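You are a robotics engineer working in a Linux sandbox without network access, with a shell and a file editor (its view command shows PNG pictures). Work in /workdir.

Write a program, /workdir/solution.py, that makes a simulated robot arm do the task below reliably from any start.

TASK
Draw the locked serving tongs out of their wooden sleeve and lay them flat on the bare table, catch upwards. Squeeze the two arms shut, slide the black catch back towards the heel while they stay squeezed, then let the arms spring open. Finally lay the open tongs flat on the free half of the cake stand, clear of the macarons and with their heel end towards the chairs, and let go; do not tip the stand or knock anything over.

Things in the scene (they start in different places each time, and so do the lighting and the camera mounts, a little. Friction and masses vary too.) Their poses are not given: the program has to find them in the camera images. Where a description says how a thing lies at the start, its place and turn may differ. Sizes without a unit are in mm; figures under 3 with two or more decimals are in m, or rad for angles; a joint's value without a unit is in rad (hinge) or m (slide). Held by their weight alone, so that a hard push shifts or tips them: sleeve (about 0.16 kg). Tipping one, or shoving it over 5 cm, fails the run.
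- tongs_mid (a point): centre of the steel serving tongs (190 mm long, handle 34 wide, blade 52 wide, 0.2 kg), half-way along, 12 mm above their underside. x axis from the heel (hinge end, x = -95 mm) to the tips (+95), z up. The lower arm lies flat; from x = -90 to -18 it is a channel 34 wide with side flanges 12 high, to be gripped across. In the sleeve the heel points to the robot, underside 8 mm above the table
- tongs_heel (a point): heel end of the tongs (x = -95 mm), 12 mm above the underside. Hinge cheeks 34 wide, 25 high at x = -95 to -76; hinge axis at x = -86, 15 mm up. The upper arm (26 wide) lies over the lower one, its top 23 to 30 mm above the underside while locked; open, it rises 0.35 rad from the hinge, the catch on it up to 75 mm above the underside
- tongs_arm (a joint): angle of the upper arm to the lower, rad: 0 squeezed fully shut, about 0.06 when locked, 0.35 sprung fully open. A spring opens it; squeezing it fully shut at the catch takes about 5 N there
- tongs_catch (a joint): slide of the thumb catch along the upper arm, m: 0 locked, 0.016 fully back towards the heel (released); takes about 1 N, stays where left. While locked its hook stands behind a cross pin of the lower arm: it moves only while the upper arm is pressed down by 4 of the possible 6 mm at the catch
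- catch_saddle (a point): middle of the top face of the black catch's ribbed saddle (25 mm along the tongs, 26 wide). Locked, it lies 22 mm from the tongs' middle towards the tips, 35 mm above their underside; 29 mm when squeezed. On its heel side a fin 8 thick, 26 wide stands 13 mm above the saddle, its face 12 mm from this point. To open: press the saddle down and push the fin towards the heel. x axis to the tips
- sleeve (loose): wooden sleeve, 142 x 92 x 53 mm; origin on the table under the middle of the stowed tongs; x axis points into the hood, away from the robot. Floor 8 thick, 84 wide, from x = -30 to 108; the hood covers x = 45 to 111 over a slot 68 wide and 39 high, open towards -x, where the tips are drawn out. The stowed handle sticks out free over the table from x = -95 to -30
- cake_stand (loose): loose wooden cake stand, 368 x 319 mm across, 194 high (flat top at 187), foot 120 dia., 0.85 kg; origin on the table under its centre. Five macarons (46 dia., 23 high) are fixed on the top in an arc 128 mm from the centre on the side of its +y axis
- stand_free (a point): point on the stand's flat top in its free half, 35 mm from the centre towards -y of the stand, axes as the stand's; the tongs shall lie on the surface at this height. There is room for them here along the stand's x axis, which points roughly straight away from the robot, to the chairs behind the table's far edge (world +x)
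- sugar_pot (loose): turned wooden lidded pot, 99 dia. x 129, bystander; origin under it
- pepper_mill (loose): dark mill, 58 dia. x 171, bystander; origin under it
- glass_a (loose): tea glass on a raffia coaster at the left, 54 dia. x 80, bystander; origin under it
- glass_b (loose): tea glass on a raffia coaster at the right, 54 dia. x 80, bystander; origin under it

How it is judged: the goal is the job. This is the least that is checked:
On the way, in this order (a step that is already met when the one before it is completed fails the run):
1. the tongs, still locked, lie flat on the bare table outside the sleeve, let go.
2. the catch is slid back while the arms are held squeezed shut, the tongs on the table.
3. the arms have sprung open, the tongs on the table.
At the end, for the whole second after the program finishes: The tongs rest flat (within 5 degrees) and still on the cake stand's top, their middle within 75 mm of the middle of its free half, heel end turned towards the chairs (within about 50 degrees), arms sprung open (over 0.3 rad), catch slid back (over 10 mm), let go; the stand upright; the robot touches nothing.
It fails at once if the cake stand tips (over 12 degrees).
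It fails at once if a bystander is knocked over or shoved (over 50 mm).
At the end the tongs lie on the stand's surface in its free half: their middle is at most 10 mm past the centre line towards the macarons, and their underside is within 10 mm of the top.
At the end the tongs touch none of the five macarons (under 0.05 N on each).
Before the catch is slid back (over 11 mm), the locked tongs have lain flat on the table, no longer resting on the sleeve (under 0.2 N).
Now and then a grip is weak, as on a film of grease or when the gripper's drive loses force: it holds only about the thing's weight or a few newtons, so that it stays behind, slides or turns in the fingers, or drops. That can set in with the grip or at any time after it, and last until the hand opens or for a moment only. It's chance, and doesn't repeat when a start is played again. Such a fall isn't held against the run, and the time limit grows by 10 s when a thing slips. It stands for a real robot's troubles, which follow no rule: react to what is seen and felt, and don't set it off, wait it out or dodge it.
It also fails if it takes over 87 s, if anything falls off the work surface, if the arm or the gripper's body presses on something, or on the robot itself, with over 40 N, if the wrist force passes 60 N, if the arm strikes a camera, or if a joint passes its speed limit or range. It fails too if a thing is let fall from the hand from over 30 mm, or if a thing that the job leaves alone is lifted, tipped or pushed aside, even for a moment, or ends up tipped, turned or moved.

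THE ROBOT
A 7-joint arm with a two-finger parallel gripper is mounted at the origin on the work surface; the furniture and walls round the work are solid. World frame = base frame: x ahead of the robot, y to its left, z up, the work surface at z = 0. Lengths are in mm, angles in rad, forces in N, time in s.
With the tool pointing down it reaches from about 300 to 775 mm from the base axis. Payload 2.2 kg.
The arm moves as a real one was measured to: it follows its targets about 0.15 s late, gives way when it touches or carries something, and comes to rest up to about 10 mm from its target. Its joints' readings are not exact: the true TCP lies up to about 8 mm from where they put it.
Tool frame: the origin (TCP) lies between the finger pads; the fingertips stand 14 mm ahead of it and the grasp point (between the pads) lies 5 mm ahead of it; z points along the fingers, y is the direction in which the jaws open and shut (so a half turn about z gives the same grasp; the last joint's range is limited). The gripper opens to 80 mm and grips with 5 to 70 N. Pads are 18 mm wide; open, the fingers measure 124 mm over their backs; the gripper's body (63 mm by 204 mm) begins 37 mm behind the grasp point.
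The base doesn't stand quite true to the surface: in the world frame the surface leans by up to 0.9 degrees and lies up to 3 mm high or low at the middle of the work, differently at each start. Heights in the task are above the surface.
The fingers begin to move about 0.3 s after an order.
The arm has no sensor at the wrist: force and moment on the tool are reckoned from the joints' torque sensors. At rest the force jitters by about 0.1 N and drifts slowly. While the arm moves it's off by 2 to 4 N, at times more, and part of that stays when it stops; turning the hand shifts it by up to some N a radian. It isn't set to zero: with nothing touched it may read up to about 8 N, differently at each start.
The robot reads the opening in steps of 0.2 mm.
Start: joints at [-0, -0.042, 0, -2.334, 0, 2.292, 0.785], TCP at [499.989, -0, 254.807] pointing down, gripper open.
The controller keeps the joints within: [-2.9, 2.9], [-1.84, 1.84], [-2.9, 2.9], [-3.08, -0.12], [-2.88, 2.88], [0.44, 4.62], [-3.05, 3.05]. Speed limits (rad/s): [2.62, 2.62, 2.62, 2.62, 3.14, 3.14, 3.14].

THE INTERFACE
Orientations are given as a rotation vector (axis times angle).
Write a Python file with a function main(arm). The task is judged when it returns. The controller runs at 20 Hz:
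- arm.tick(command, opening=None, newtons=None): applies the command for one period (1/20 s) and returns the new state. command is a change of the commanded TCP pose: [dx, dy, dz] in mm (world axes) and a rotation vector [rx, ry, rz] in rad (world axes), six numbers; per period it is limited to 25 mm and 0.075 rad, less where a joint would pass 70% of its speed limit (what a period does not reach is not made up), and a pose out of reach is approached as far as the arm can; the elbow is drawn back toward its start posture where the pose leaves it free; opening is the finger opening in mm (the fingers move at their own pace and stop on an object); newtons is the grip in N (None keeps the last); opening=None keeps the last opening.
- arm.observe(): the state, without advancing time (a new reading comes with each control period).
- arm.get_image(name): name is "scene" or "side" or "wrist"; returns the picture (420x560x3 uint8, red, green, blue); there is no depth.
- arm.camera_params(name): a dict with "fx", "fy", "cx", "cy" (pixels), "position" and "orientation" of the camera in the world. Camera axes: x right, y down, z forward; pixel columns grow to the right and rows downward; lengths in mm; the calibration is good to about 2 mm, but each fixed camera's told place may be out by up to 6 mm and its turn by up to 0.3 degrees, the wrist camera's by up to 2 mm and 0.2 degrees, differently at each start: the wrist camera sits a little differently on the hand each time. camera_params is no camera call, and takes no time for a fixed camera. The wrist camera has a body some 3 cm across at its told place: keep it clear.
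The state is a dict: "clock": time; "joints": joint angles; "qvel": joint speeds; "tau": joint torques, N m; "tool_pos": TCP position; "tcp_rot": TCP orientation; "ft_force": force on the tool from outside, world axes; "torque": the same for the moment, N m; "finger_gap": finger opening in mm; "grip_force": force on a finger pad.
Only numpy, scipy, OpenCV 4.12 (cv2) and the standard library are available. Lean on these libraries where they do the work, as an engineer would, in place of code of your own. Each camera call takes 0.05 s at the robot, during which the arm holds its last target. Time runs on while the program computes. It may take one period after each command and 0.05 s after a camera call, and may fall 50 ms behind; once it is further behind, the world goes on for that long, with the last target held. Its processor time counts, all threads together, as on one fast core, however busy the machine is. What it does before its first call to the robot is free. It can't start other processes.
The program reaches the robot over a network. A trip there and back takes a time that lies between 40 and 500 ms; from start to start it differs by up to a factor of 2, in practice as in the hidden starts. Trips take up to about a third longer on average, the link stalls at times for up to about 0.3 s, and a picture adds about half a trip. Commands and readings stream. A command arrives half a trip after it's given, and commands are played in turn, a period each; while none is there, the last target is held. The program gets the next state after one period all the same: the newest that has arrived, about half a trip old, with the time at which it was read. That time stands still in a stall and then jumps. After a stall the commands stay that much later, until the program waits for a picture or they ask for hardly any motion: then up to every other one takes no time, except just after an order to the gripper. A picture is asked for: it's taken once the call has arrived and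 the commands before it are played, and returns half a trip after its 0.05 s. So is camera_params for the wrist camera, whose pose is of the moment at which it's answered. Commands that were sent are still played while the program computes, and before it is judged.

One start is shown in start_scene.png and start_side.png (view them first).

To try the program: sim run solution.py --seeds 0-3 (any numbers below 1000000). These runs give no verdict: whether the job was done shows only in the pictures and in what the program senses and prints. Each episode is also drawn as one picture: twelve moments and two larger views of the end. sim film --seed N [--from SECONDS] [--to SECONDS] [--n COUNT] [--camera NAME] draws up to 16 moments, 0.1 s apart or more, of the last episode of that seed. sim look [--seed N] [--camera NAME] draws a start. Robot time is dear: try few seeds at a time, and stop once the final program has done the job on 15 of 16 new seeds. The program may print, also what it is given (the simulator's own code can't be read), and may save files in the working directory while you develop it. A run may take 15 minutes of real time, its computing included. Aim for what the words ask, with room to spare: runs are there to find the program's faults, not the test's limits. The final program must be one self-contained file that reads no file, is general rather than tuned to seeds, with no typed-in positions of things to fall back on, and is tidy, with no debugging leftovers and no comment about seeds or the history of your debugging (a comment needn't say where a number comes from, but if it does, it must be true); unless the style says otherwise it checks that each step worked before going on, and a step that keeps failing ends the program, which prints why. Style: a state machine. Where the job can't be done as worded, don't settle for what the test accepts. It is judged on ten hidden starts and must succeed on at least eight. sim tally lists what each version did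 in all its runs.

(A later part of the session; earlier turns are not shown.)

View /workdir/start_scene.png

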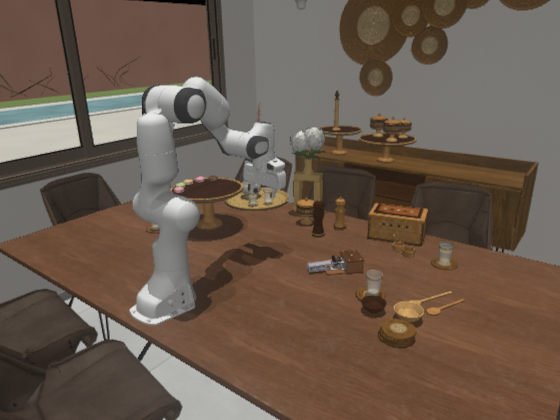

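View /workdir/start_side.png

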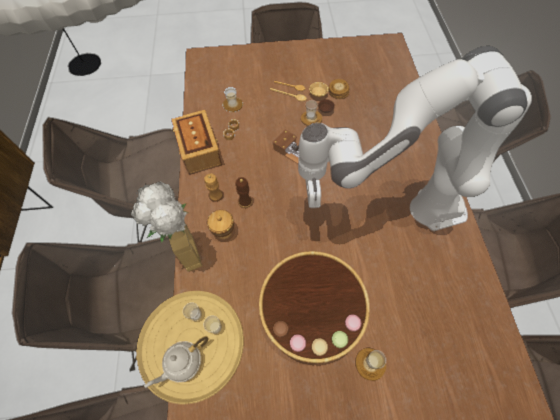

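```bash
cd /workdir; cat > solution.py <<'E'
"""Draw the tongs from their sleeve, unlock them on the table, lay them on the cake stand.

Lengths are in mm, angles in rad, forces in N. The hand's position is that of the
point between its fingertips. The tongs' frame has its origin under their middle,
x towards the tips and z up.
"""
from collections import Counter, deque
from dataclasses import dataclass, field, replace

import cv2
import numpy as np
from scipy import ndimage, optimize
from scipy.spatial.transform import Rotation

UP = np.array([0.0, 0.0, 1.0])


def heading(yaw):
    return np.array([np.cos(yaw), np.sin(yaw), 0.0])


def wrap(angle):
    return (angle + np.pi) % (2 * np.pi) - np.pi


def attitude(yaw, pitch=0.0, roll=0.0):
    """Rotation whose x axis points along yaw and is raised by pitch."""
    return Rotation.from_euler("ZYX", [yaw, -pitch, roll])


class StepFailed(Exception):
    """A step did not have the effect it should."""


class Slipped(StepFailed):
    """The tongs have moved in the fingers or left them."""


# ---------------------------------------------------------------------------- motion

PERIOD = 0.05
FINGERTIP = np.array([0.0, 0.0, 14.0])
FREE, LEVEL, OFF = np.ones(3), np.array([1.0, 1.0, 0.0]), np.zeros(3)  # axes that are servoed
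# The arm's links (length, offset, sign of the twist), and a stiffness and friction model.
LINKS = ((0, 333, 0), (0, 0, -1), (0, 316, 1), (82.5, 0, 1), (-82.5, 384, -1), (0, 0, 1), (88, 0, 1))
JOINT_STIFFNESS = np.diag([40.0, 30.0, 50.0, 25.0, 35.0, 25.0, 10.0])
TOOL_STIFFNESS = np.diag([750e-6] * 3 + [15.0] * 3)
JOINT_FRICTION = np.array([0.25, 0.9, 0.1, 0.4, 0.55, 0.95, 0.28])


def jacobian(joints, point):
    frame, axes, levers = np.eye(4), [], []
    for (length, offset, twist), angle in zip(LINKS, joints):
        c, s, flat = np.cos(angle), np.sin(angle), 1 - abs(twist)
        frame = frame @ [[c, -s, 0, length], [s * flat, c * flat, -twist, -twist * offset],
                         [s * twist, c * twist, flat, flat * offset], [0, 0, 0, 1]]
        axes.append(frame[:3, 2])
        levers.append(point - frame[:3, 3])
    return np.hstack([np.cross(axes, levers), axes]).T


def hand_yaw(yaw, place):
    """The equivalent of yaw that keeps the last joint within its range at that place."""
    middle = np.arctan2(place[1], place[0]) + np.pi / 4
    return middle + np.clip(wrap(yaw - middle), -2.9, 2.9)


class Hand:
    """Moves the downward pointing hand along a reference (pos, yaw, pitch).

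    Friction stops the arm short of its targets. The targets therefore lead the
    reference by the modelled dead band, and by a bias that is learnt from comparing
    each reading with the reference of one delay earlier.
    """

    def __init__(self, arm):
        self.arm = arm
        self.state = arm.observe()
        self.fresh = True
        self.sent_pos, self.sent_rot = np.array(self.state["tool_pos"], float), self.rot
        nose = self.rot.apply([1, 0, 0])
        self.pos, self.yaw, self.pitch = self.tip, np.arctan2(nose[1], nose[0]), 0.0
        self.bias, self.sense = np.zeros(6), np.zeros(7)
        self.delay = 8.0
        self.past = deque([(self.pos, self.rot, self.bias)] * 32, maxlen=32)
        self.forces = deque([self.state["ft_force"][2]], maxlen=8)
        self.watch = None  # called after each period; may raise

    @property
    def rot(self):
        return Rotation.from_rotvec(self.state["tcp_rot"])

    @property
    def tip(self):
        return self.state["tool_pos"] + self.rot.apply(FINGERTIP)

    @property
    def gap(self):
        return self.state["finger_gap"]

    def upward_force(self, periods=2):
        return float(np.median(list(self.forces)[-periods:]))

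    def step(self, servo=FREE, opening=None, newtons=None):
        rot = attitude(self.yaw, self.pitch, np.pi)
        lead = self._friction_lead(rot)
        if self.fresh:
            self._learn_delay()
            self._learn_bias(servo)
        self.past.append((self.pos, rot, self.bias))
        offset = lead + self.bias
        rot = Rotation.from_rotvec(offset[3:]) * rot
        pos = self.pos + offset[:3] - rot.apply(FINGERTIP)
        command = np.r_[pos - self.sent_pos, (rot * self.sent_rot.inv()).as_rotvec()]
        self.sent_pos, self.sent_rot = pos, rot
        clock = self.state["clock"]
        self.state = self.arm.tick(command, opening=opening, newtons=newtons)
        self.fresh = self.state["clock"] > clock
        self.forces.append(self.state["ft_force"][2])
        if self.watch:
            self.watch()

    def _friction_lead(self, rot):
        jac = jacobian(self.state["joints"], self.tip)
        last_pos, last_rot, _ = self.past[-1]
        travel = np.linalg.pinv(jac) @ np.r_[self.pos - last_pos, (rot * last_rot.inv()).as_rotvec()]
        self.sense = np.clip(self.sense + travel / 0.001, -1, 1)
        stiffness = JOINT_STIFFNESS + jac.T @ TOOL_STIFFNESS @ jac
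        return jac @ np.linalg.solve(stiffness, JOINT_FRICTION * self.sense)

    def _learn_delay(self):
        path = np.array([entry[0] for entry in self.past])[::-1]
        age = 4 + np.linalg.norm(path[4:22] - self.tip, axis=1).argmin()
        if np.linalg.norm(path[age + 1] - path[age - 1]) > 10:
            self.delay += 0.15 * (age + 1 - self.delay)

    def _learn_bias(self, servo):
        age = round(self.delay)
        pos, rot, bias = self.past[-age]
        early, late = self.past[-age - 5], self.past[-age + 3]
        shift = self._correction(bias[:3] - self.bias[:3] + pos - self.tip, late[0] - early[0], 0.3, 45.0)
        turn = self._correction(bias[3:] - self.bias[3:] + (rot * self.rot.inv()).as_rotvec(),
                                (late[1] * early[1].inv()).as_rotvec(), 0.002, 0.05)
        limit = np.repeat([12.0, 0.04], 3)
        self.bias = np.clip(self.bias + 0.2 * np.r_[shift * servo, turn * servo.max()], -limit, limit)

    @staticmethod
    def _correction(error, travel, still, fast):
        """The part of an error that a wrongly estimated delay cannot explain."""
        size = np.linalg.norm(travel)
        if size > fast:
            return np.zeros(3)
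        return error - travel * (travel @ error) / size ** 2 if size > still else error

    def paused(self):
        """Accounts for a camera call, during which the arm has held its target."""
        self.state = self.arm.observe()
        self.past.extend([self.past[-1]] * 6)

    def wait(self, periods, servo=FREE):
        for _ in range(round(periods)):
            self.step(servo)

    def wait_for(self, condition, seconds, servo=FREE):
        for _ in range(round(seconds / PERIOD)):
            if condition():
                return True
            self.step(servo)
        return condition()

    def move(self, pos, yaw=None, pitch=None, speed=220.0, servo=FREE):
        start = np.r_[self.pos, self.yaw, self.pitch]
        change = np.r_[pos, self.yaw if yaw is None else yaw, self.pitch if pitch is None else pitch] - start
        distance, angle = np.linalg.norm(change[:3]), np.linalg.norm(change[3:])
        seconds = max(distance / speed, np.sqrt(distance / 200), angle / 0.85, np.sqrt(angle / 1.2), 0.15)
        for u in np.linspace(0, 1, int(seconds / PERIOD) + 2)[1:]:
            now = start + change * u * u * (3 - 2 * u)
            self.pos, self.yaw, self.pitch = now[:3], now[3], now[4]
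            self.step(servo)

    def at_rest(self):
        return np.abs(self.state["qvel"]).max() < 0.03

    def come_to_rest(self):
        self.wait(self.delay - 2)
        self.wait_for(self.at_rest, 0.6)

    def settle(self, tolerance=1.5, seconds=1.5):
        self.wait(self.delay)
        self.wait_for(lambda: self.at_rest() and np.abs(self.pos - self.tip).max() < tolerance, seconds)

    def feel_down(self, lowest, speed, newtons):
        """Sinks until the upward force has risen by newtons (True) or to lowest (False)."""
        free = self.upward_force(5)
        waited = 0
        while waited < self.delay + 2:
            if self.pos[2] <= lowest:
                waited += 1
            elif self.fresh:
                self.pos = self.pos - UP * min(speed * PERIOD, self.pos[2] - lowest + 1e-6)
            self.step(LEVEL if self.upward_force() - free < 2.5 else OFF)
            if self.upward_force() - free > newtons:
                return True
        return False

    def hold_height(self, above=0.0):
        """Moves the reference to where the fingertips are, which takes the load off them."""
        self.pos = np.r_[self.pos[:2], self.tip[2] + above]


# ---------------------------------------------------------------------------- shapes

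LOCKED, OPEN = 0.06, 0.35
CATCH_TRAVEL = 16.0
HINGE = np.array([-86.0, 0.0, 15.0])
HANDLE_WIDTH = 34.0
SQUEEZED_SADDLE = np.array([22.8, 0.0, 29.0])
SLEEVE_FLOOR = 8.0
STAND_RADIUS, STAND_TOP = 160.0, 187.0


def prism(profile, half_width):
    return np.array([(x, y, z) for x, z in profile for y in (-half_width, half_width)], float)


def box(x0, x1, z0, z1, half_width):
    return prism([(x0, z0), (x0, z1), (x1, z0), (x1, z1)], half_width)


def arc(x, y, radius, start=0.0, stop=2 * np.pi, count=11):
    return [(x + radius * np.cos(a), y + radius * np.sin(a)) for a in np.linspace(start, stop, count)]


# Convex pieces of the tongs when squeezed shut with the catch forward.
LOWER_ARM = [box(-90, -18, 0, 12, 17), box(-18, 30, 0, 3.5, 17),
             prism(arc(-86, 15, 10.3) + [(-90, 0), (-78, 0)], 17),
             np.array([(x, y, z) for x, y in [(29.5, -26), (29.5, 26)] + arc(69, 0, 26, -np.pi / 2, np.pi / 2)
                       for z in (0, 3)])]
UPPER_ARM = [box(-88, 30, 18, 24, 13), prism([(28, 18), (28, 24), (34, 24), (90.6, 11.5), (90.6, 8.5)], 20)]
CATCH = [box(1.2, 34.7, 24.5, 29, 13), prism([(1.2, 25), (9.2, 25)] + arc(5.2, 38.9, 4, 0, np.pi, 5), 12.4)]
HOOD = box(44, 112, 8, 53, 47)  # in the sleeve's frame


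@dataclass
class Tongs:
    pos: np.ndarray
    yaw: float
    pitch: float = 0.0
    roll: float = 0.0
    angle: float = LOCKED
    slide: float = 0.0
    match: float = 0.0  # how well they fitted the picture, 0 to 1

    def place(self, points):
        return attitude(self.yaw, self.pitch, self.roll).apply(points) + self.pos

    def on_upper_arm(self, points):
        return attitude(0, self.angle).apply(points - HINGE) + HINGE

    def saddle(self):
        return self.on_upper_arm(SQUEEZED_SADDLE - [self.slide, 0, 0])

    def pieces(self):
        """The convex pieces in the world, those of the catch last."""
        upper = UPPER_ARM + [piece - [self.slide, 0, 0] for piece in CATCH]
        points = self.place(np.vstack(LOWER_ARM + [self.on_upper_arm(np.vstack(upper))]))
        return np.split(points, np.cumsum([len(piece) for piece in LOWER_ARM + upper])[:-1])


@dataclass
class Fixture:
    """The sleeve or the stand: origin on the table, turned by yaw."""
    pos: np.ndarray
    yaw: float

    def place(self, points):
        return attitude(self.yaw).apply(points) + self.pos

    def local(self, points):
        return attitude(self.yaw).inv().apply(points - self.pos)


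# ---------------------------------------------------------------------------- vision

@dataclass
class View:
    """A picture with the camera that took it."""
    image: np.ndarray
    params: dict
    position: np.ndarray
    rotation: Rotation
    fingers: list = field(default_factory=list)

    def __post_init__(self):
        self.focal = np.array([self.params["fx"], self.params["fy"]])
        self.centre = np.array([self.params["cx"], self.params["cy"]])
        self.axes = self.rotation.as_matrix()

    def project(self, points):
        local = (points - self.position) @ self.axes
        return local[..., :2] / np.maximum(local[..., 2:], 5.0) * self.focal + self.centre

    def on_plane(self, pixels, height):
        rays = np.c_[(pixels - self.centre) / self.focal, np.ones(len(pixels))] @ self.axes.T
        return self.position + rays * ((height - self.position[2]) / rays[:, 2:])

    def silhouette(self, pieces):
        mask = np.zeros(self.image.shape[:2], np.uint8)
        for piece in pieces:
            hull = cv2.convexHull(np.round(self.project(piece) * 16).astype(np.int32))
            cv2.fillConvexPoly(mask, hull, 1, shift=4)
        return mask

    def plan(self, height):
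        """The picture resampled on the plan grid at that height."""
        pixels = self.project(np.dstack([PLAN_XY, np.full(PLAN_XY.shape[:2], height)]))
        return cv2.remap(self.image, pixels.astype(np.float32), None, cv2.INTER_LINEAR)


PLAN_CELL, PLAN_CORNER = 5.0, np.array([100.0, -700.0])
PLAN_XY = PLAN_CORNER + PLAN_CELL * np.moveaxis(np.indices((180, 280)), 0, -1)


def square(size):
    return np.ones((size, size), np.uint8)


def signed_distance(mask):
    inside, outside = (cv2.distanceTransform(m, cv2.DIST_L2, 5) for m in (mask, 1 - mask))
    return np.where(mask > 0, 0.5 - inside, outside - 0.5)


def colourless(image):
    """Mask of what is steel, grey or black rather than wood."""
    red, blue = image[..., 0].astype(np.float32), image[..., 2].astype(np.float32)
    warmth = red - blue
    share = warmth / (red + blue + 10)
    core = (share < 0.14).astype(np.uint8)
    edge = (cv2.dilate(core, square(5)) > 0) & (warmth < 0.5 * cv2.dilate(warmth, square(5))) & (share < 0.3)
    return ((cv2.erode(core, square(5)) > 0) | edge | ((core > 0) & (warmth < 12))).astype(np.uint8)


class Blob:
    """A colourless region that may be the tongs, and its dark part that would be the catch."""

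    def __init__(self, view, mask):
        self.view = view
        green = view.image[..., 1]
        dark = ((mask > 0) & (green < 0.55 * np.percentile(green[mask > 0], 50))).astype(np.uint8)
        dark = cv2.morphologyEx(cv2.morphologyEx(dark, cv2.MORPH_OPEN, square(2)), cv2.MORPH_CLOSE, square(9))
        count, labels, stats, _ = cv2.connectedComponentsWithStats(dark)
        self.catch = (labels == 1 + stats[1:, cv2.CC_STAT_AREA].argmax()).astype(np.uint8) if count > 1 else dark
        self.mask = cv2.morphologyEx(mask, cv2.MORPH_CLOSE, square(3)) | self.catch
        self.distances = signed_distance(self.mask), signed_distance(self.catch)

    def guesses(self, height, angle):
        """Flat lying poses, one for each way round, that put the catch on the dark part."""
        if not self.catch.any():
            return []
        spread = self.view.on_plane(np.argwhere(self.mask)[::5, ::-1], height + 20)
        along = np.linalg.eigh(np.cov(spread[:, :2].T))[1][:, 1]
        shape = Tongs(np.zeros(3), 0.0, angle=angle, slide=CATCH_TRAVEL * (angle == OPEN))
        middle = np.vstack(shape.pieces()[-2:]).mean(axis=0)
        middle[0] += 7
        seen = self.view.on_plane(np.argwhere(self.catch)[:, ::-1].mean(axis=0)[None], height + middle[2])[0]
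        yaws = np.arctan2(along[1], along[0]) + np.array([0, np.pi])
        return [replace(shape, pos=seen - attitude(yaw).apply(middle), yaw=yaw) for yaw in yaws]

    def _outline(self, pieces, hidden):
        """Points on the visible outline of pieces, as weights on their corners."""
        corners = self.view.project(np.vstack(pieces))
        blocked = self.view.silhouette(pieces) | hidden
        edges, first = [], 0
        for piece in pieces:
            hull = first + cv2.convexHull(corners[first:first + len(piece)].astype(np.float32),
                                          returnPoints=False)[:, 0]
            edges.append(np.c_[hull, np.roll(hull, -1)])
            first += len(piece)
        edges = np.vstack(edges)
        run = corners[edges[:, 1]] - corners[edges[:, 0]]
        length = np.linalg.norm(run, axis=1)
        count = np.minimum(np.round(length / 3), 80).astype(int)
        edge = np.repeat(np.arange(len(edges)), count)
        share = np.concatenate([(np.arange(n) + 0.5) / max(n, 1) for n in count])[:, None]
        outward = run[edge, ::-1] * [1, -1] / length[edge, None]
        probe = np.round(corners[edges[edge, 0]] + run[edge] * share + 2 * outward).astype(int)
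        keep = ndimage.map_coordinates(blocked, probe[:, ::-1].T, order=0, cval=1) == 0
        return edges[edge[keep], 0], edges[edge[keep], 1], share[keep]

    def _misses(self, tongs, outlines):
        pieces = tongs.pieces()
        misses = []
        for part, (a, b, share), distance in zip((pieces, pieces[-2:]), outlines, self.distances):
            corners = np.vstack(part)
            pixels = self.view.project(corners[a] * (1 - share) + corners[b] * share)
            misses.append(ndimage.map_coordinates(distance, pixels[:, ::-1].T, order=1, mode="nearest"))
        return np.concatenate(misses)

    def fit(self, guess, hood, height_trust=0.3):
        """Moves guess until its outline lies on the blob's; hood(tongs) gives what may hide them."""
        def posed(x):
            return replace(guess, pos=x[:3], yaw=x[3] / 100, slide=x[4])

        start = x = np.r_[guess.pos, 100 * guess.yaw, guess.slide]
        for scale in (5.0, 2.0, 1.0):
            pieces = posed(x).pieces()
            hidden = cv2.dilate(self.view.silhouette(self.view.fingers + hood(posed(x))), square(5))
            outlines = self._outline(pieces, hidden), self._outline(pieces[-2:], hidden)
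            if len(outlines[0][0]) < 20:
                return replace(guess, match=0.0)
            weights = np.array([0.01, 0.01, height_trust, 0.01, 0.5]) * scale
            x = optimize.least_squares(lambda x: np.r_[self._misses(posed(x), outlines), (x - start) * weights],
                                       x, loss="soft_l1", f_scale=scale, max_nfev=5).x
        tongs = posed(x)
        drawn, seen = self.view.silhouette(tongs.pieces()) > hidden, self.mask > hidden
        overlap = (drawn & seen).sum() / max((drawn | seen).sum(), 1)
        return replace(tongs, match=overlap * np.mean(np.abs(self._misses(tongs, outlines)) < 2.0))


def tong_sized_blobs(view, height):
    mask = colourless(view.image) > cv2.dilate(view.silhouette(view.fingers), square(3))
    count, labels, stats, centres = cv2.connectedComponentsWithStats(mask.astype(np.uint8))
    ranges = np.linalg.norm(view.on_plane(centres[1:], height + 20) - view.position, axis=1)
    areas = stats[1:, cv2.CC_STAT_AREA] * (ranges / view.focal[0]) ** 2
    return [Blob(view, (labels == 1 + i).astype(np.uint8)) for i in np.argsort(-areas) if 2000 < areas[i] < 22000][:3]


def find_stand(view, table):
    """Finds the pale rim round the dark top, and the stand's turn from the macarons."""
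    plan = view.plan(table + STAND_TOP + 5).astype(np.float32)
    radius = PLAN_CELL * np.hypot(*(np.indices((67, 67)) - 33))
    rim, top = (radius > STAND_RADIUS - 10) & (radius < STAND_RADIUS), radius < STAND_RADIUS - 18
    score = cv2.filter2D(plan[..., 1] - plan[..., 2], -1, rim / rim.sum() - top / top.sum())
    centre = PLAN_XY[np.unravel_index(score.argmax(), score.shape)]
    offsets = PLAN_XY - centre
    radius = np.linalg.norm(offsets, axis=2)
    green = view.plan(table + STAND_TOP + 18)[..., 1]
    macarons = (radius > 105) & (radius < 138) & (green > 1.7 * np.median(green[radius < 95]))
    if score.max() < 15 or macarons.sum() < 80:
        raise StepFailed("the cake stand and its macarons are not to be seen")
    side = offsets[macarons].mean(axis=0)
    return Fixture(np.r_[centre, table], np.arctan2(side[1], side[0]) - np.pi / 2)


def find_clutter(view, table):
    """Plan grid mask of what does not have the table's colour."""
    hue, saturation, _ = cv2.split(cv2.cvtColor(view.plan(table), cv2.COLOR_RGB2HSV).astype(np.float32))
    near = np.linalg.norm(PLAN_XY, axis=2) < 600
    clutter = (np.abs(hue - np.median(hue[near])) > 4) | (saturation < 0.55 * np.median(saturation[near]))
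    return cv2.morphologyEx(clutter.astype(np.uint8), cv2.MORPH_OPEN, square(3)) > 0


# ---------------------------------------------------------------------------- choosing a place on the table

def choose_work_place(start, sleeve, stand, clutter):
    """A pose on bare table with room for the hand, reached freely from start, turned well towards the final one."""
    local = sleeve.local(np.c_[PLAN_XY.reshape(-1, 2), np.zeros(clutter.size)]).reshape(*clutter.shape, 3)

    def sleeve_area(x0, margin=0):
        return (local[..., 0] > x0 - margin) & (local[..., 0] < 112 + margin) & (np.abs(local[..., 1]) < 47 + margin)

    def room(blocked, poses, points):
        free = ndimage.distance_transform_edt(~blocked) * PLAN_CELL
        spots = poses[..., :1] + 1j * poses[..., 1:2] + np.exp(1j * poses[..., 2:]) * np.array(points)
        cells = [(spots.real - PLAN_CORNER[0]) / PLAN_CELL, (spots.imag - PLAN_CORNER[1]) / PLAN_CELL]
        return ndimage.map_coordinates(free, cells, order=1).min(axis=-1)

    def lack(have, want):
        return np.maximum(want - have, 0) ** 2

    tall = (clutter & ~sleeve_area(-100, 15)) | (np.linalg.norm(PLAN_XY - stand.pos[:2], axis=2) < STAND_RADIUS + 10)
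    tongs = [x + 1j * y for x in (-95, -30, 30, 90) for y in (-26, 26)]
    ends = np.array([x + 1j * y for x in (-32, 32) for y in (-102, -50, 50, 102)])
    goals = np.stack(np.meshgrid(np.arange(300, 620, 20.0), np.arange(-460, 120, 20.0),
                                 stand.yaw + np.pi - np.arange(0, 2.5, 0.35)), axis=-1).reshape(-1, 3)
    reach = [np.hypot(*(goals[:, :2] + x * np.c_[np.cos(goals[:, 2]), np.sin(goals[:, 2])]).T) for x in (-72, 25)]
    goals = goals[(np.min(reach, axis=0) > 350) & (np.max(reach, axis=0) < 620)]
    grip = GRIP_LOCKED

    def shifted(poses, x):
        return poses + x * np.stack([np.cos(poses[..., 2]), np.sin(poses[..., 2]), 0 * poses[..., 2]], axis=-1)

    share = np.linspace(0.1, 0.9, 9)[:, None, None]
    ways = shifted(shifted(np.r_[start.pos[:2], start.yaw], grip) * (1 - share) + shifted(goals, grip) * share, -grip)
    cost = (4 * lack(room(tall | sleeve_area(-30), goals, tongs), 60)
            + 2 * lack(room(tall | sleeve_area(44), goals, np.r_[ends + GRIP_OPEN, ends + 25]), 55)
            + lack(room(tall | sleeve_area(44), ways, tongs), 30).sum(axis=0)
            + lack(room(tall, ways, ends + grip), 35).sum(axis=0)
            + 60 * (stand.yaw + np.pi - goals[:, 2])
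            + 0.2 * np.linalg.norm(goals[:, :2] - stand.pos[:2], axis=1)
            + 0.2 * np.linalg.norm(goals[:, :2] - start.pos[:2], axis=1))
    best = goals[cost.argmin()]
    return Tongs(np.r_[best[:2], sleeve.pos[2]], best[2])


# ---------------------------------------------------------------------------- the job

GRIP_LOCKED, GRIP_OPEN = -42.0, -72.0  # along the tongs; the hand's body must stay behind the catch
GRIP_FORCE = 65.0
GRIP_HEIGHT = 2.5  # of the fingertips above the tongs' underside
GOOD_MATCH = 0.55
MAX_FAILURES = 3


class Job:
    """The state machine: each state is a method that returns the next state."""

    def __init__(self, arm):
        self.arm, self.hand = arm, Hand(arm)
        self.wrist = arm.camera_params("wrist")
        self.hand.paused()
        to_tool = self.hand.rot.inv()
        self.mount_pos = to_tool.apply(self.wrist["position"] - self.hand.state["tool_pos"])
        self.mount_rot = to_tool * Rotation.from_rotvec(self.wrist["orientation"])
        self.table = 0.0
        self.tongs = self.sleeve = self.stand = self.clutter = None
        self.in_hand = self.held_look = None

    def run(self):
        state, failures = self.survey, Counter()
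        while state:
            print(f"{self.hand.state['clock']:5.1f} s  {state.__name__}")
            try:
                state = state()
            except StepFailed as failure:
                self.hand.watch = None
                failures[state.__name__] += 1
                print(f"         {state.__name__} failed: {failure}")
                if failures[state.__name__] >= MAX_FAILURES:
                    print(f"Giving up: {state.__name__} keeps failing ({failure}).")
                    return
                state = self.recovery(state)
        print("Done: the open tongs lie on the cake stand.")

    def recovery(self, failed):
        if self.in_hand is not None:
            return self.put_back
        return self.inspect if self.tongs else self.survey

    # ------------------------------------------------------------------------ looking

    def wrist_view(self):
        image = self.arm.get_image("wrist")
        self.hand.paused()
        pos, rot, half = self.hand.state["tool_pos"], self.hand.rot, self.hand.gap / 2
        finger = np.array([(x, half + y, z) for x in (-11, 11) for y, z in ((-3, 15), (15, 15), (-3, -35), (34, -35))])
        return View(image, self.wrist, pos + rot.apply(self.mount_pos), rot * self.mount_rot,
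                    [pos + rot.apply(finger * [1, side, 1]) for side in (1, -1)])

    def side_view(self):
        image, params = self.arm.get_image("side"), self.arm.camera_params("side")
        self.hand.paused()
        return View(image, params, np.array(params["position"]), Rotation.from_rotvec(params["orientation"]))

    def hood(self, tongs):
        sleeve = self.sleeve or Fixture(tongs.pos - UP * SLEEVE_FLOOR, tongs.yaw)
        return [sleeve.place(HOOD)]

    def best_fit(self, view, height, angles, expected=None):
        """The best fitting tongs in a wrist view, trying first where they are expected."""
        best = Tongs(np.zeros(3), 0.0)
        for blob in tong_sized_blobs(view, height):
            guesses = [guess for angle in angles for guess in blob.guesses(height, angle)]
            if expected:
                guesses.sort(key=lambda guess: np.cos(guess.yaw - expected.yaw) < 0)
                guesses.insert(0, expected)
            for guess in guesses:
                best = max(best, blob.fit(guess, self.hood), key=lambda tongs: tongs.match)
                if best.match > 0.8:
                    return best
        return best

    def on_sleeve(self, tongs):
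        points = self.sleeve.local(tongs.place([(x, 0, 0) for x in range(-95, 96, 10)]))
        return bool(np.any((points[:, 0] > -36) & (points[:, 0] < 118) & (np.abs(points[:, 1]) < 70)))

    # ------------------------------------------------------------------------ handling

    def go_to(self, pos, yaw, pitch=0.0, speed=220.0):
        self.hand.move(pos, hand_yaw(yaw, pos), pitch, speed)

    def grasp(self, along):
        hand, tongs = self.hand, self.tongs
        target = tongs.place([along, 0, GRIP_HEIGHT])
        hand.step(opening=62)
        self.go_to(target + UP * 75, tongs.yaw, tongs.pitch)
        hand.move(target + UP * 14, speed=70)
        if hand.feel_down(target[2], 22, 6.0):
            hand.hold_height(1.5)
            if hand.pos[2] > target[2] + 8:
                raise StepFailed("the fingers met something on their way down")
        hand.wait_for(lambda: np.abs(hand.pos - hand.tip).max() < 1.5, 1.0)
        hand.step(opening=0, newtons=GRIP_FORCE)
        hand.wait_for(lambda: hand.state["grip_force"] > 0.7 * GRIP_FORCE or hand.gap < 25, 1.8, OFF)
        self.in_hand = np.array([along, 0, hand.tip[2] - target[2] + GRIP_HEIGHT])
        hand.watch = self.feel_grip
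        self.feel_grip()
        self.held_look = self.grip_look()

    def feel_grip(self):
        if abs(self.hand.gap - HANDLE_WIDTH) > 3:
            raise Slipped(f"the fingers stand {self.hand.gap:.0f} mm apart, not on the handle")
        if self.hand.state["grip_force"] < 0.3 * GRIP_FORCE:
            raise Slipped("the grip has no force")

    def grip_look(self):
        view = self.wrist_view()
        return colourless(view.image) > view.silhouette(view.fingers)

    def check_grip(self):
        now = self.grip_look()
        overlap = (now & self.held_look).sum() / max((now | self.held_look).sum(), 1)
        print("   overlap", round(overlap, 3))  #DEV
        if overlap < 0.85:
            raise Slipped("the tongs have shifted in the fingers")

    def carry_to(self, goal, above, pitch=0.0, speed=200.0):
        self.go_to(goal.place(self.in_hand) + UP * above, goal.yaw, pitch, speed)

    def set_down(self, goal, doubt, speed):
        """Lowers the tongs, heel slightly first, on a surface whose height is known to within doubt."""
        hand = self.hand
        self.carry_to(goal, doubt + 3, pitch=0.015, speed=60)
        hand.settle(2.5, 0.6)
        if not hand.feel_down(goal.pos[2] + self.in_hand[2] - doubt - 8, speed, 3.5):
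            raise StepFailed("no surface was felt under the tongs")
        hand.hold_height()
        self.tongs = replace(self.tongs, pos=np.r_[goal.pos[:2], hand.tip[2] - self.in_hand[2]],
                             yaw=goal.yaw, pitch=0.0)
        self.let_go()

    def let_go(self):
        hand = self.hand
        hand.watch = self.in_hand = None
        hand.step(OFF, opening=80)
        if not hand.wait_for(lambda: hand.gap > 52, 2.0, OFF):
            raise StepFailed("the fingers do not open")

    # ------------------------------------------------------------------------ states

    def survey(self):
        """From high up, finds the stand, the bare table and the tongs in their sleeve."""
        self.hand.move([520.0, -210.0, 410.0], 0.0, 0.3)
        side = self.side_view()
        self.stand, self.clutter = find_stand(side, self.table), find_clutter(side, self.table)
        tongs = self.best_fit(self.wrist_view(), self.table + SLEEVE_FLOOR, [LOCKED])
        print("  ", self.stand, tongs)  #DEV
        if tongs.match < GOOD_MATCH:
            raise StepFailed("the tongs are not to be seen")
        self.tongs = tongs
        return self.inspect

    def inspect(self):
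        """Looks at the tongs from close by and decides from how they lie what comes next."""
        hand, expected = self.hand, self.tongs
        hand.step(opening=80)
        if hand.pos[2] < expected.pos[2] + 70:
            hand.move(np.r_[hand.pos[:2], expected.pos[2] + 85])
        along, above = (20, 175) if self.sleeve else (0, 135)
        self.go_to(expected.pos + along * heading(expected.yaw) + UP * above, expected.yaw)
        hand.come_to_rest()
        angles = [expected.angle, LOCKED + OPEN - expected.angle] if self.sleeve else [LOCKED]
        tongs = self.best_fit(self.wrist_view(), expected.pos[2], [round(a, 2) for a in angles], expected)
        print("  ", tongs, "moved", tongs.pos - expected.pos)  #DEV
        if tongs.match < GOOD_MATCH:
            raise StepFailed("the tongs are not where they should be")
        self.tongs = tongs
        if not self.sleeve:
            self.table = tongs.pos[2] - SLEEVE_FLOOR
            self.sleeve = Fixture(tongs.pos - UP * SLEEVE_FLOOR, tongs.yaw)
        if tongs.pos[2] > self.table + STAND_TOP / 2:
            return self.judge
        if self.on_sleeve(tongs):
            return self.draw_out
        if tongs.angle == LOCKED or tongs.slide < 12:
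            return self.unlock
        return self.pick_up

    def draw_out(self):
        hand = self.hand
        self.grasp(GRIP_LOCKED)
        hand.move(hand.pos + UP * 3.5)
        hand.wait(4)
        under_hood = self.sleeve.local(self.tongs.place([95, 0, 0]))[0] - HOOD[:, 0].min()
        hand.move(hand.pos - heading(self.sleeve.yaw) * max(under_hood + 22, 0), speed=55)
        hand.come_to_rest()
        self.check_grip()
        return self.lay_on_table

    def lay_on_table(self):
        hand = self.hand
        start = replace(self.tongs, pos=hand.pos - self.in_hand[0] * heading(hand.yaw), yaw=hand.yaw)
        hand.move(np.r_[hand.pos[:2], self.table + 30], pitch=0.0)
        goal = choose_work_place(start, self.sleeve, self.stand, self.clutter)
        print("   goal", goal)  #DEV
        self.carry_to(goal, 28)
        self.check_grip()
        self.set_down(goal, 7, 11)
        return self.inspect

    def unlock(self):
        """Squeezes the arms with a fingertip on the saddle, slides it back and lets them rise."""
        hand = self.hand
        hand.step(opening=0, newtons=40)
        saddle = self.tongs.saddle() + [2, 0, 0]
        self.go_to(self.tongs.place(saddle) + UP * 25, self.tongs.yaw, speed=150)
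        hand.come_to_rest()
        closer = self.best_fit(self.wrist_view(), self.tongs.pos[2], [], self.tongs)
        print("   closer", closer, closer.pos - self.tongs.pos)  #DEV
        if closer.match > GOOD_MATCH:
            self.tongs = replace(closer, slide=self.tongs.slide)
        tongs, back = self.tongs, -heading(self.tongs.yaw)
        hand.move(tongs.place(saddle) + UP * 16)
        hand.settle(1.5, 1.0)
        free = hand.upward_force(5)
        squeezed = tongs.pos[2] + SQUEEZED_SADDLE[2]
        if not hand.feel_down(squeezed - 20, 15, 9.0):
            raise StepFailed("the catch was not felt")
        print("   pressed", hand.tip - tongs.place(saddle), hand.tip[2] - squeezed)  #DEV
        if tongs.angle == LOCKED and abs(hand.tip[2] - squeezed) > 6:
            raise StepFailed("the fingertips did not land on the saddle")
        pressed = hand.tip
        hand.hold_height(-10)
        hand.wait(4, OFF)
        for _ in range(45):
            if (hand.tip - pressed) @ back > 17:
                break
            slid = (hand.pos - pressed) @ back
            hand.pos = hand.pos + back * (0.9 if slid < 21 else 0.25) - UP * 0.2 * (hand.upward_force() - free < 9)
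            hand.step(OFF)
        hand.wait(4, OFF)
        print("   slid", (hand.tip - pressed) @ back, hand.tip - pressed, hand.upward_force() - free)  #DEV
        # The fingertips follow the saddle's arc, so that they do not rub the catch forward again.
        start = np.r_[hand.pos[:2], hand.tip[2] - 3]
        hand.move(start, servo=OFF)
        for angle in np.linspace(0, OPEN + 0.13, 26):
            hand.pos = start + UP * 100 * np.sin(angle) + back * (80 * (1 - np.cos(angle)) + 16 * np.sin(angle))
            hand.step(OFF)
        hand.move(hand.pos + UP * 25)
        self.tongs = replace(tongs, pos=tongs.pos + 4 * back, angle=OPEN, slide=CATCH_TRAVEL)
        self.unlock_tries += 1
        return self.inspect

    unlock_tries = 0

    def pick_up(self):
        hand = self.hand
        self.grasp(GRIP_OPEN)
        hand.move(hand.pos + UP * 22)
        hand.come_to_rest()
        self.check_grip()
        return self.lay_on_stand

    def lay_on_stand(self):
        hand = self.hand
        goal = Tongs(self.stand.place([-8, -42, 0]) * [1, 1, 0] + UP * (self.table + STAND_TOP), self.stand.yaw + np.pi)
        hand.move(np.r_[hand.pos[:2], goal.pos[2] + 45], pitch=0.0)
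        self.check_grip()
        self.carry_to(goal, 42)
        self.check_grip()
        self.set_down(goal, 11, 9)
        return self.inspect

    def judge(self):
        print("   on stand", self.stand.local(self.tongs.pos), wrap(self.tongs.yaw - self.stand.yaw - np.pi))  #DEV
        return None

    def put_back(self):
        self.wrist_view(); self.side_view()  #DEV
        return None


def main(arm):
    Job(arm).run()
E
cat > dev.py <<'E'
import pickle,sys,time,types,traceback
import numpy as np
np.set_printoptions(precision=1,suppress=True)
S=types.ModuleType('S');sys.modules['S']=S
exec(compile(open('/workdir/solution.py').read(),'solution','exec'),S.__dict__)
class Rec:
    def __init__(s,a): s.a=a;s.log=[];s.pics=[];s.j=None;s.wp=None
    def observe(s): return s.a.observe()
    def camera_params(s,n):
        p=s.a.camera_params(n)
        if n=='wrist': s.wp=(p,s.a.observe())
        return p
    def get_image(s,n):
        im=s.a.get_image(n); s.pics.append((n,im,s.a.camera_params(n) if n!='wrist' else s.wp,s.a.observe(),sys._getframe(2).f_code.co_name)); return im
    def tick(s,c,opening=None,newtons=None):
        st=s.a.tick(c,opening=opening,newtons=newtons);h=s.j.hand; s.log.append((h.pos,h.bias,None,st,h.delay)); return st
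def main(arm):
    r=Rec(arm);j=S.Job(r);r.j=j
    import os
    if os.path.exists('/workdir/hook.py'): exec(open('/workdir/hook.py').read(),dict(globals(),j=j,r=r))
    try: j.run()
    except Exception: traceback.print_exc(file=sys.stdout)
    tag=str(int(time.time()*10)%1000000);print('TAG',tag,'delay',round(j.hand.delay,1))
    pickle.dump((r.pics,r.log),open(f'/workdir/d/r_{tag}.pkl','wb'))
E
cat > off.py <<'E'
import pickle,glob,time,cv2,numpy as np,solution as S
from scipy.spatial.transform import Rotation as R
np.set_printoptions(precision=1,suppress=True,linewidth=200)
def view(rec):
    n,im,p,s=rec[:4]
    if n!='wrist': return S.View(im,p,np.array(p['position']),R.from_rotvec(p['orientation']))
    p,s0=p if isinstance(p,tuple) else (p,s)
    r0=R.from_rotvec(s0['tcp_rot']).inv()
    class A: get_image=staticmethod(lambda n:im)
    class H: state=s;rot=R.from_rotvec(s['tcp_rot']);gap=s['finger_gap'];paused=staticmethod(lambda:0)
    j=S.Job.__new__(S.Job);j.arm=A;j.hand=H;j.wrist=p;j.mount_pos=r0.apply(p['position']-s0['tool_pos']);j.mount_rot=r0*R.from_rotvec(p['orientation'])
    return j.wrist_view()
def job(sleeve=None):
    j=S.Job.__new__(S.Job);j.sleeve=sleeve;j.table=0;return j
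def draw(v,t=None):
    im=v.image[...,::-1].copy()
    for ps,c in [(v.fingers,(255,0,0))]+([(t.pieces(),(0,0,255)),(t.pieces()[-2:],(0,255,0))] if t else []):
        cv2.drawContours(im,cv2.findContours(v.silhouette(ps),1,1)[0],-1,c)
    return im
def sheet(ims,n=4,fn='m.png',f=1):
    ims=[cv2.resize(i,(int(560*f),int(420*f)),interpolation=cv2.INTER_AREA) for i in ims];ims+=[ims[0]*0]*(-len(ims)%n)
    cv2.imwrite(fn,np.vstack([np.hstack(ims[i:i+n]) for i in range(0,len(ims),n)]))
def load(tag): 
    p,l=pickle.load(open(f'd/r_{tag}.pkl','rb'))
    return p,[(a,b,s['tool_pos']+R.from_rotvec(s['tcp_rot']).apply([0,0,14]),s,d) for a,b,_,s,d in l]
E
cat > t1.py <<'E'
from off import *
o2,_=pickle.load(open('d/p2.pkl','rb'));o3,_=pickle.load(open('d/p3.pkl','rb'));_,o4=pickle.load(open(glob.glob('d/p4*')[0],'rb'));o1=pickle.load(open(glob.glob('d/p1*')[0],'rb'))
ims=[]
for r in (o2[0],o2[1],o4[1]):
    v=view(r);t0=time.time();t=job().best_fit(v,8,[S.LOCKED]);print(t,time.time()-t0);ims.append(draw(v,t))
sl=S.Fixture(np.array([548,-252,0.]),-.48)
for i in (2,4,7,8,10):
    v=view(o3[i]);t0=time.time();t=job(sl).best_fit(v,0,[S.LOCKED,S.OPEN],S.Tongs(np.array([380,-170,2.]),1.1) if i==4 else None);print(t,time.time()-t0);ims.append(draw(v,t))
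for r,sl in ((o1[4],sl),(o4[2],None)):
    v=view(r);t0=time.time();st=S.find_stand(v,0);c=S.find_clutter(v,0);print(st,time.time()-t0)
    if not sl: t=job().best_fit(view(o4[1]),8,[S.LOCKED]);sl=S.Fixture(t.pos-[0,0,8],t.yaw)
    t0=time.time();g=S.choose_work_place(S.Tongs(sl.place([-73,0,8]),sl.yaw),sl,st,c);print(g,time.time()-t0)
    im=draw(v,g)
    for q in v.project(st.place([(x,y,192) for x,y in S.arc(0,0,160,count=40)]+[(0,y,205) for y in range(0,140,10)])): cv2.circle(im,tuple(q.round().astype(int)),1,(255,0,0))
    ims.append(im);p=v.plan(0)[...,::-1].copy();p[c]//=3;ims.append(p)
sheet(ims)
E
python3 t1.py
```

View /workdir/m.png

```text
Tongs(pos=array([ 546.9, -259.9,    6.7]), yaw=np.float64(5.7924605464891545), pitch=0.0, roll=0.0, angle=0.06, slide=np.float64(-0.6140372737871284), match=np.float64(0.8070179386492943)) 0.0735781192779541
Tongs(pos=array([ 547.5, -253.3,    9.8]), yaw=np.float64(5.805017025414351), pitch=0.0, roll=0.0, angle=0.06, slide=np.float64(0.8216138884629806), match=np.float64(0.9471705079003075)) 0.05644083023071289
Tongs(pos=array([ 605.4, -355.9,    7.5]), yaw=np.float64(0.28116380011288855), pitch=0.0, roll=0.0, angle=0.06, slide=np.float64(0.5712978302265284), match=np.float64(0.9531224733609277)) 0.049724578857421875
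Tongs(pos=array([ 381.1, -174.9,    1.8]), yaw=np.float64(1.1433082643057897), pitch=0.0, roll=0.0, angle=0.06, slide=np.float64(0.5388186515733293), match=np.float64(0.9824059264247832)) 0.03692746162414551
Tongs(pos=array([ 381.8, -172.4,    2.8]), yaw=np.float64(1.1490991211564174), pitch=0.0, roll=0.0, angle=0.06, slide=np.float64(6.295252173936513), match=np.float64(0.9784520871873031)) 0.03417515754699707
Tongs(pos=array([ 377.3, -182.5,    1.2]), yaw=np.float64(1.1408354230827635), pitch=0.0, roll=0.0, angle=0.35, slide=np.float64(17.118616779531163), match=np.float64(0.9530246481611072)) 0.07401609420776367
Tongs(pos=array([ 378.6, -182. ,    1.2]), yaw=np.float64(1.143309953674506), pitch=0.0, roll=0.0, angle=0.35, slide=np.float64(15.916649996169403), match=np.float64(0.9540947997176531)) 0.08439469337463379
Tongs(pos=array([ 381.1, -175.7,    1.5]), yaw=np.float64(1.1429118707310173), pitch=0.0, roll=0.0, angle=0.35, slide=np.float64(15.824477651645612), match=np.float64(0.8275942945784814)) 0.07653594017028809
Fixture(pos=array([605., 230.,   0.]), yaw=np.float64(-0.048611636041151485)) 0.012492895126342773
Tongs(pos=array([ 440., -100.,    0.]), yaw=np.float64(3.0929810175486416), pitch=0.0, roll=0.0, angle=0.06, slide=0.0, match=0.0) 0.03105902671813965
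Fixture(pos=array([575., 270.,   0.]), yaw=np.float64(0.020669534157714997)) 0.00984501838684082
Tongs(pos=array([ 400. , -300. ,   -0.5]), yaw=np.float64(3.1622621877475083), pitch=0.0, roll=0.0, angle=0.06, slide=0.0, match=0.0) 0.028005599975585938
```

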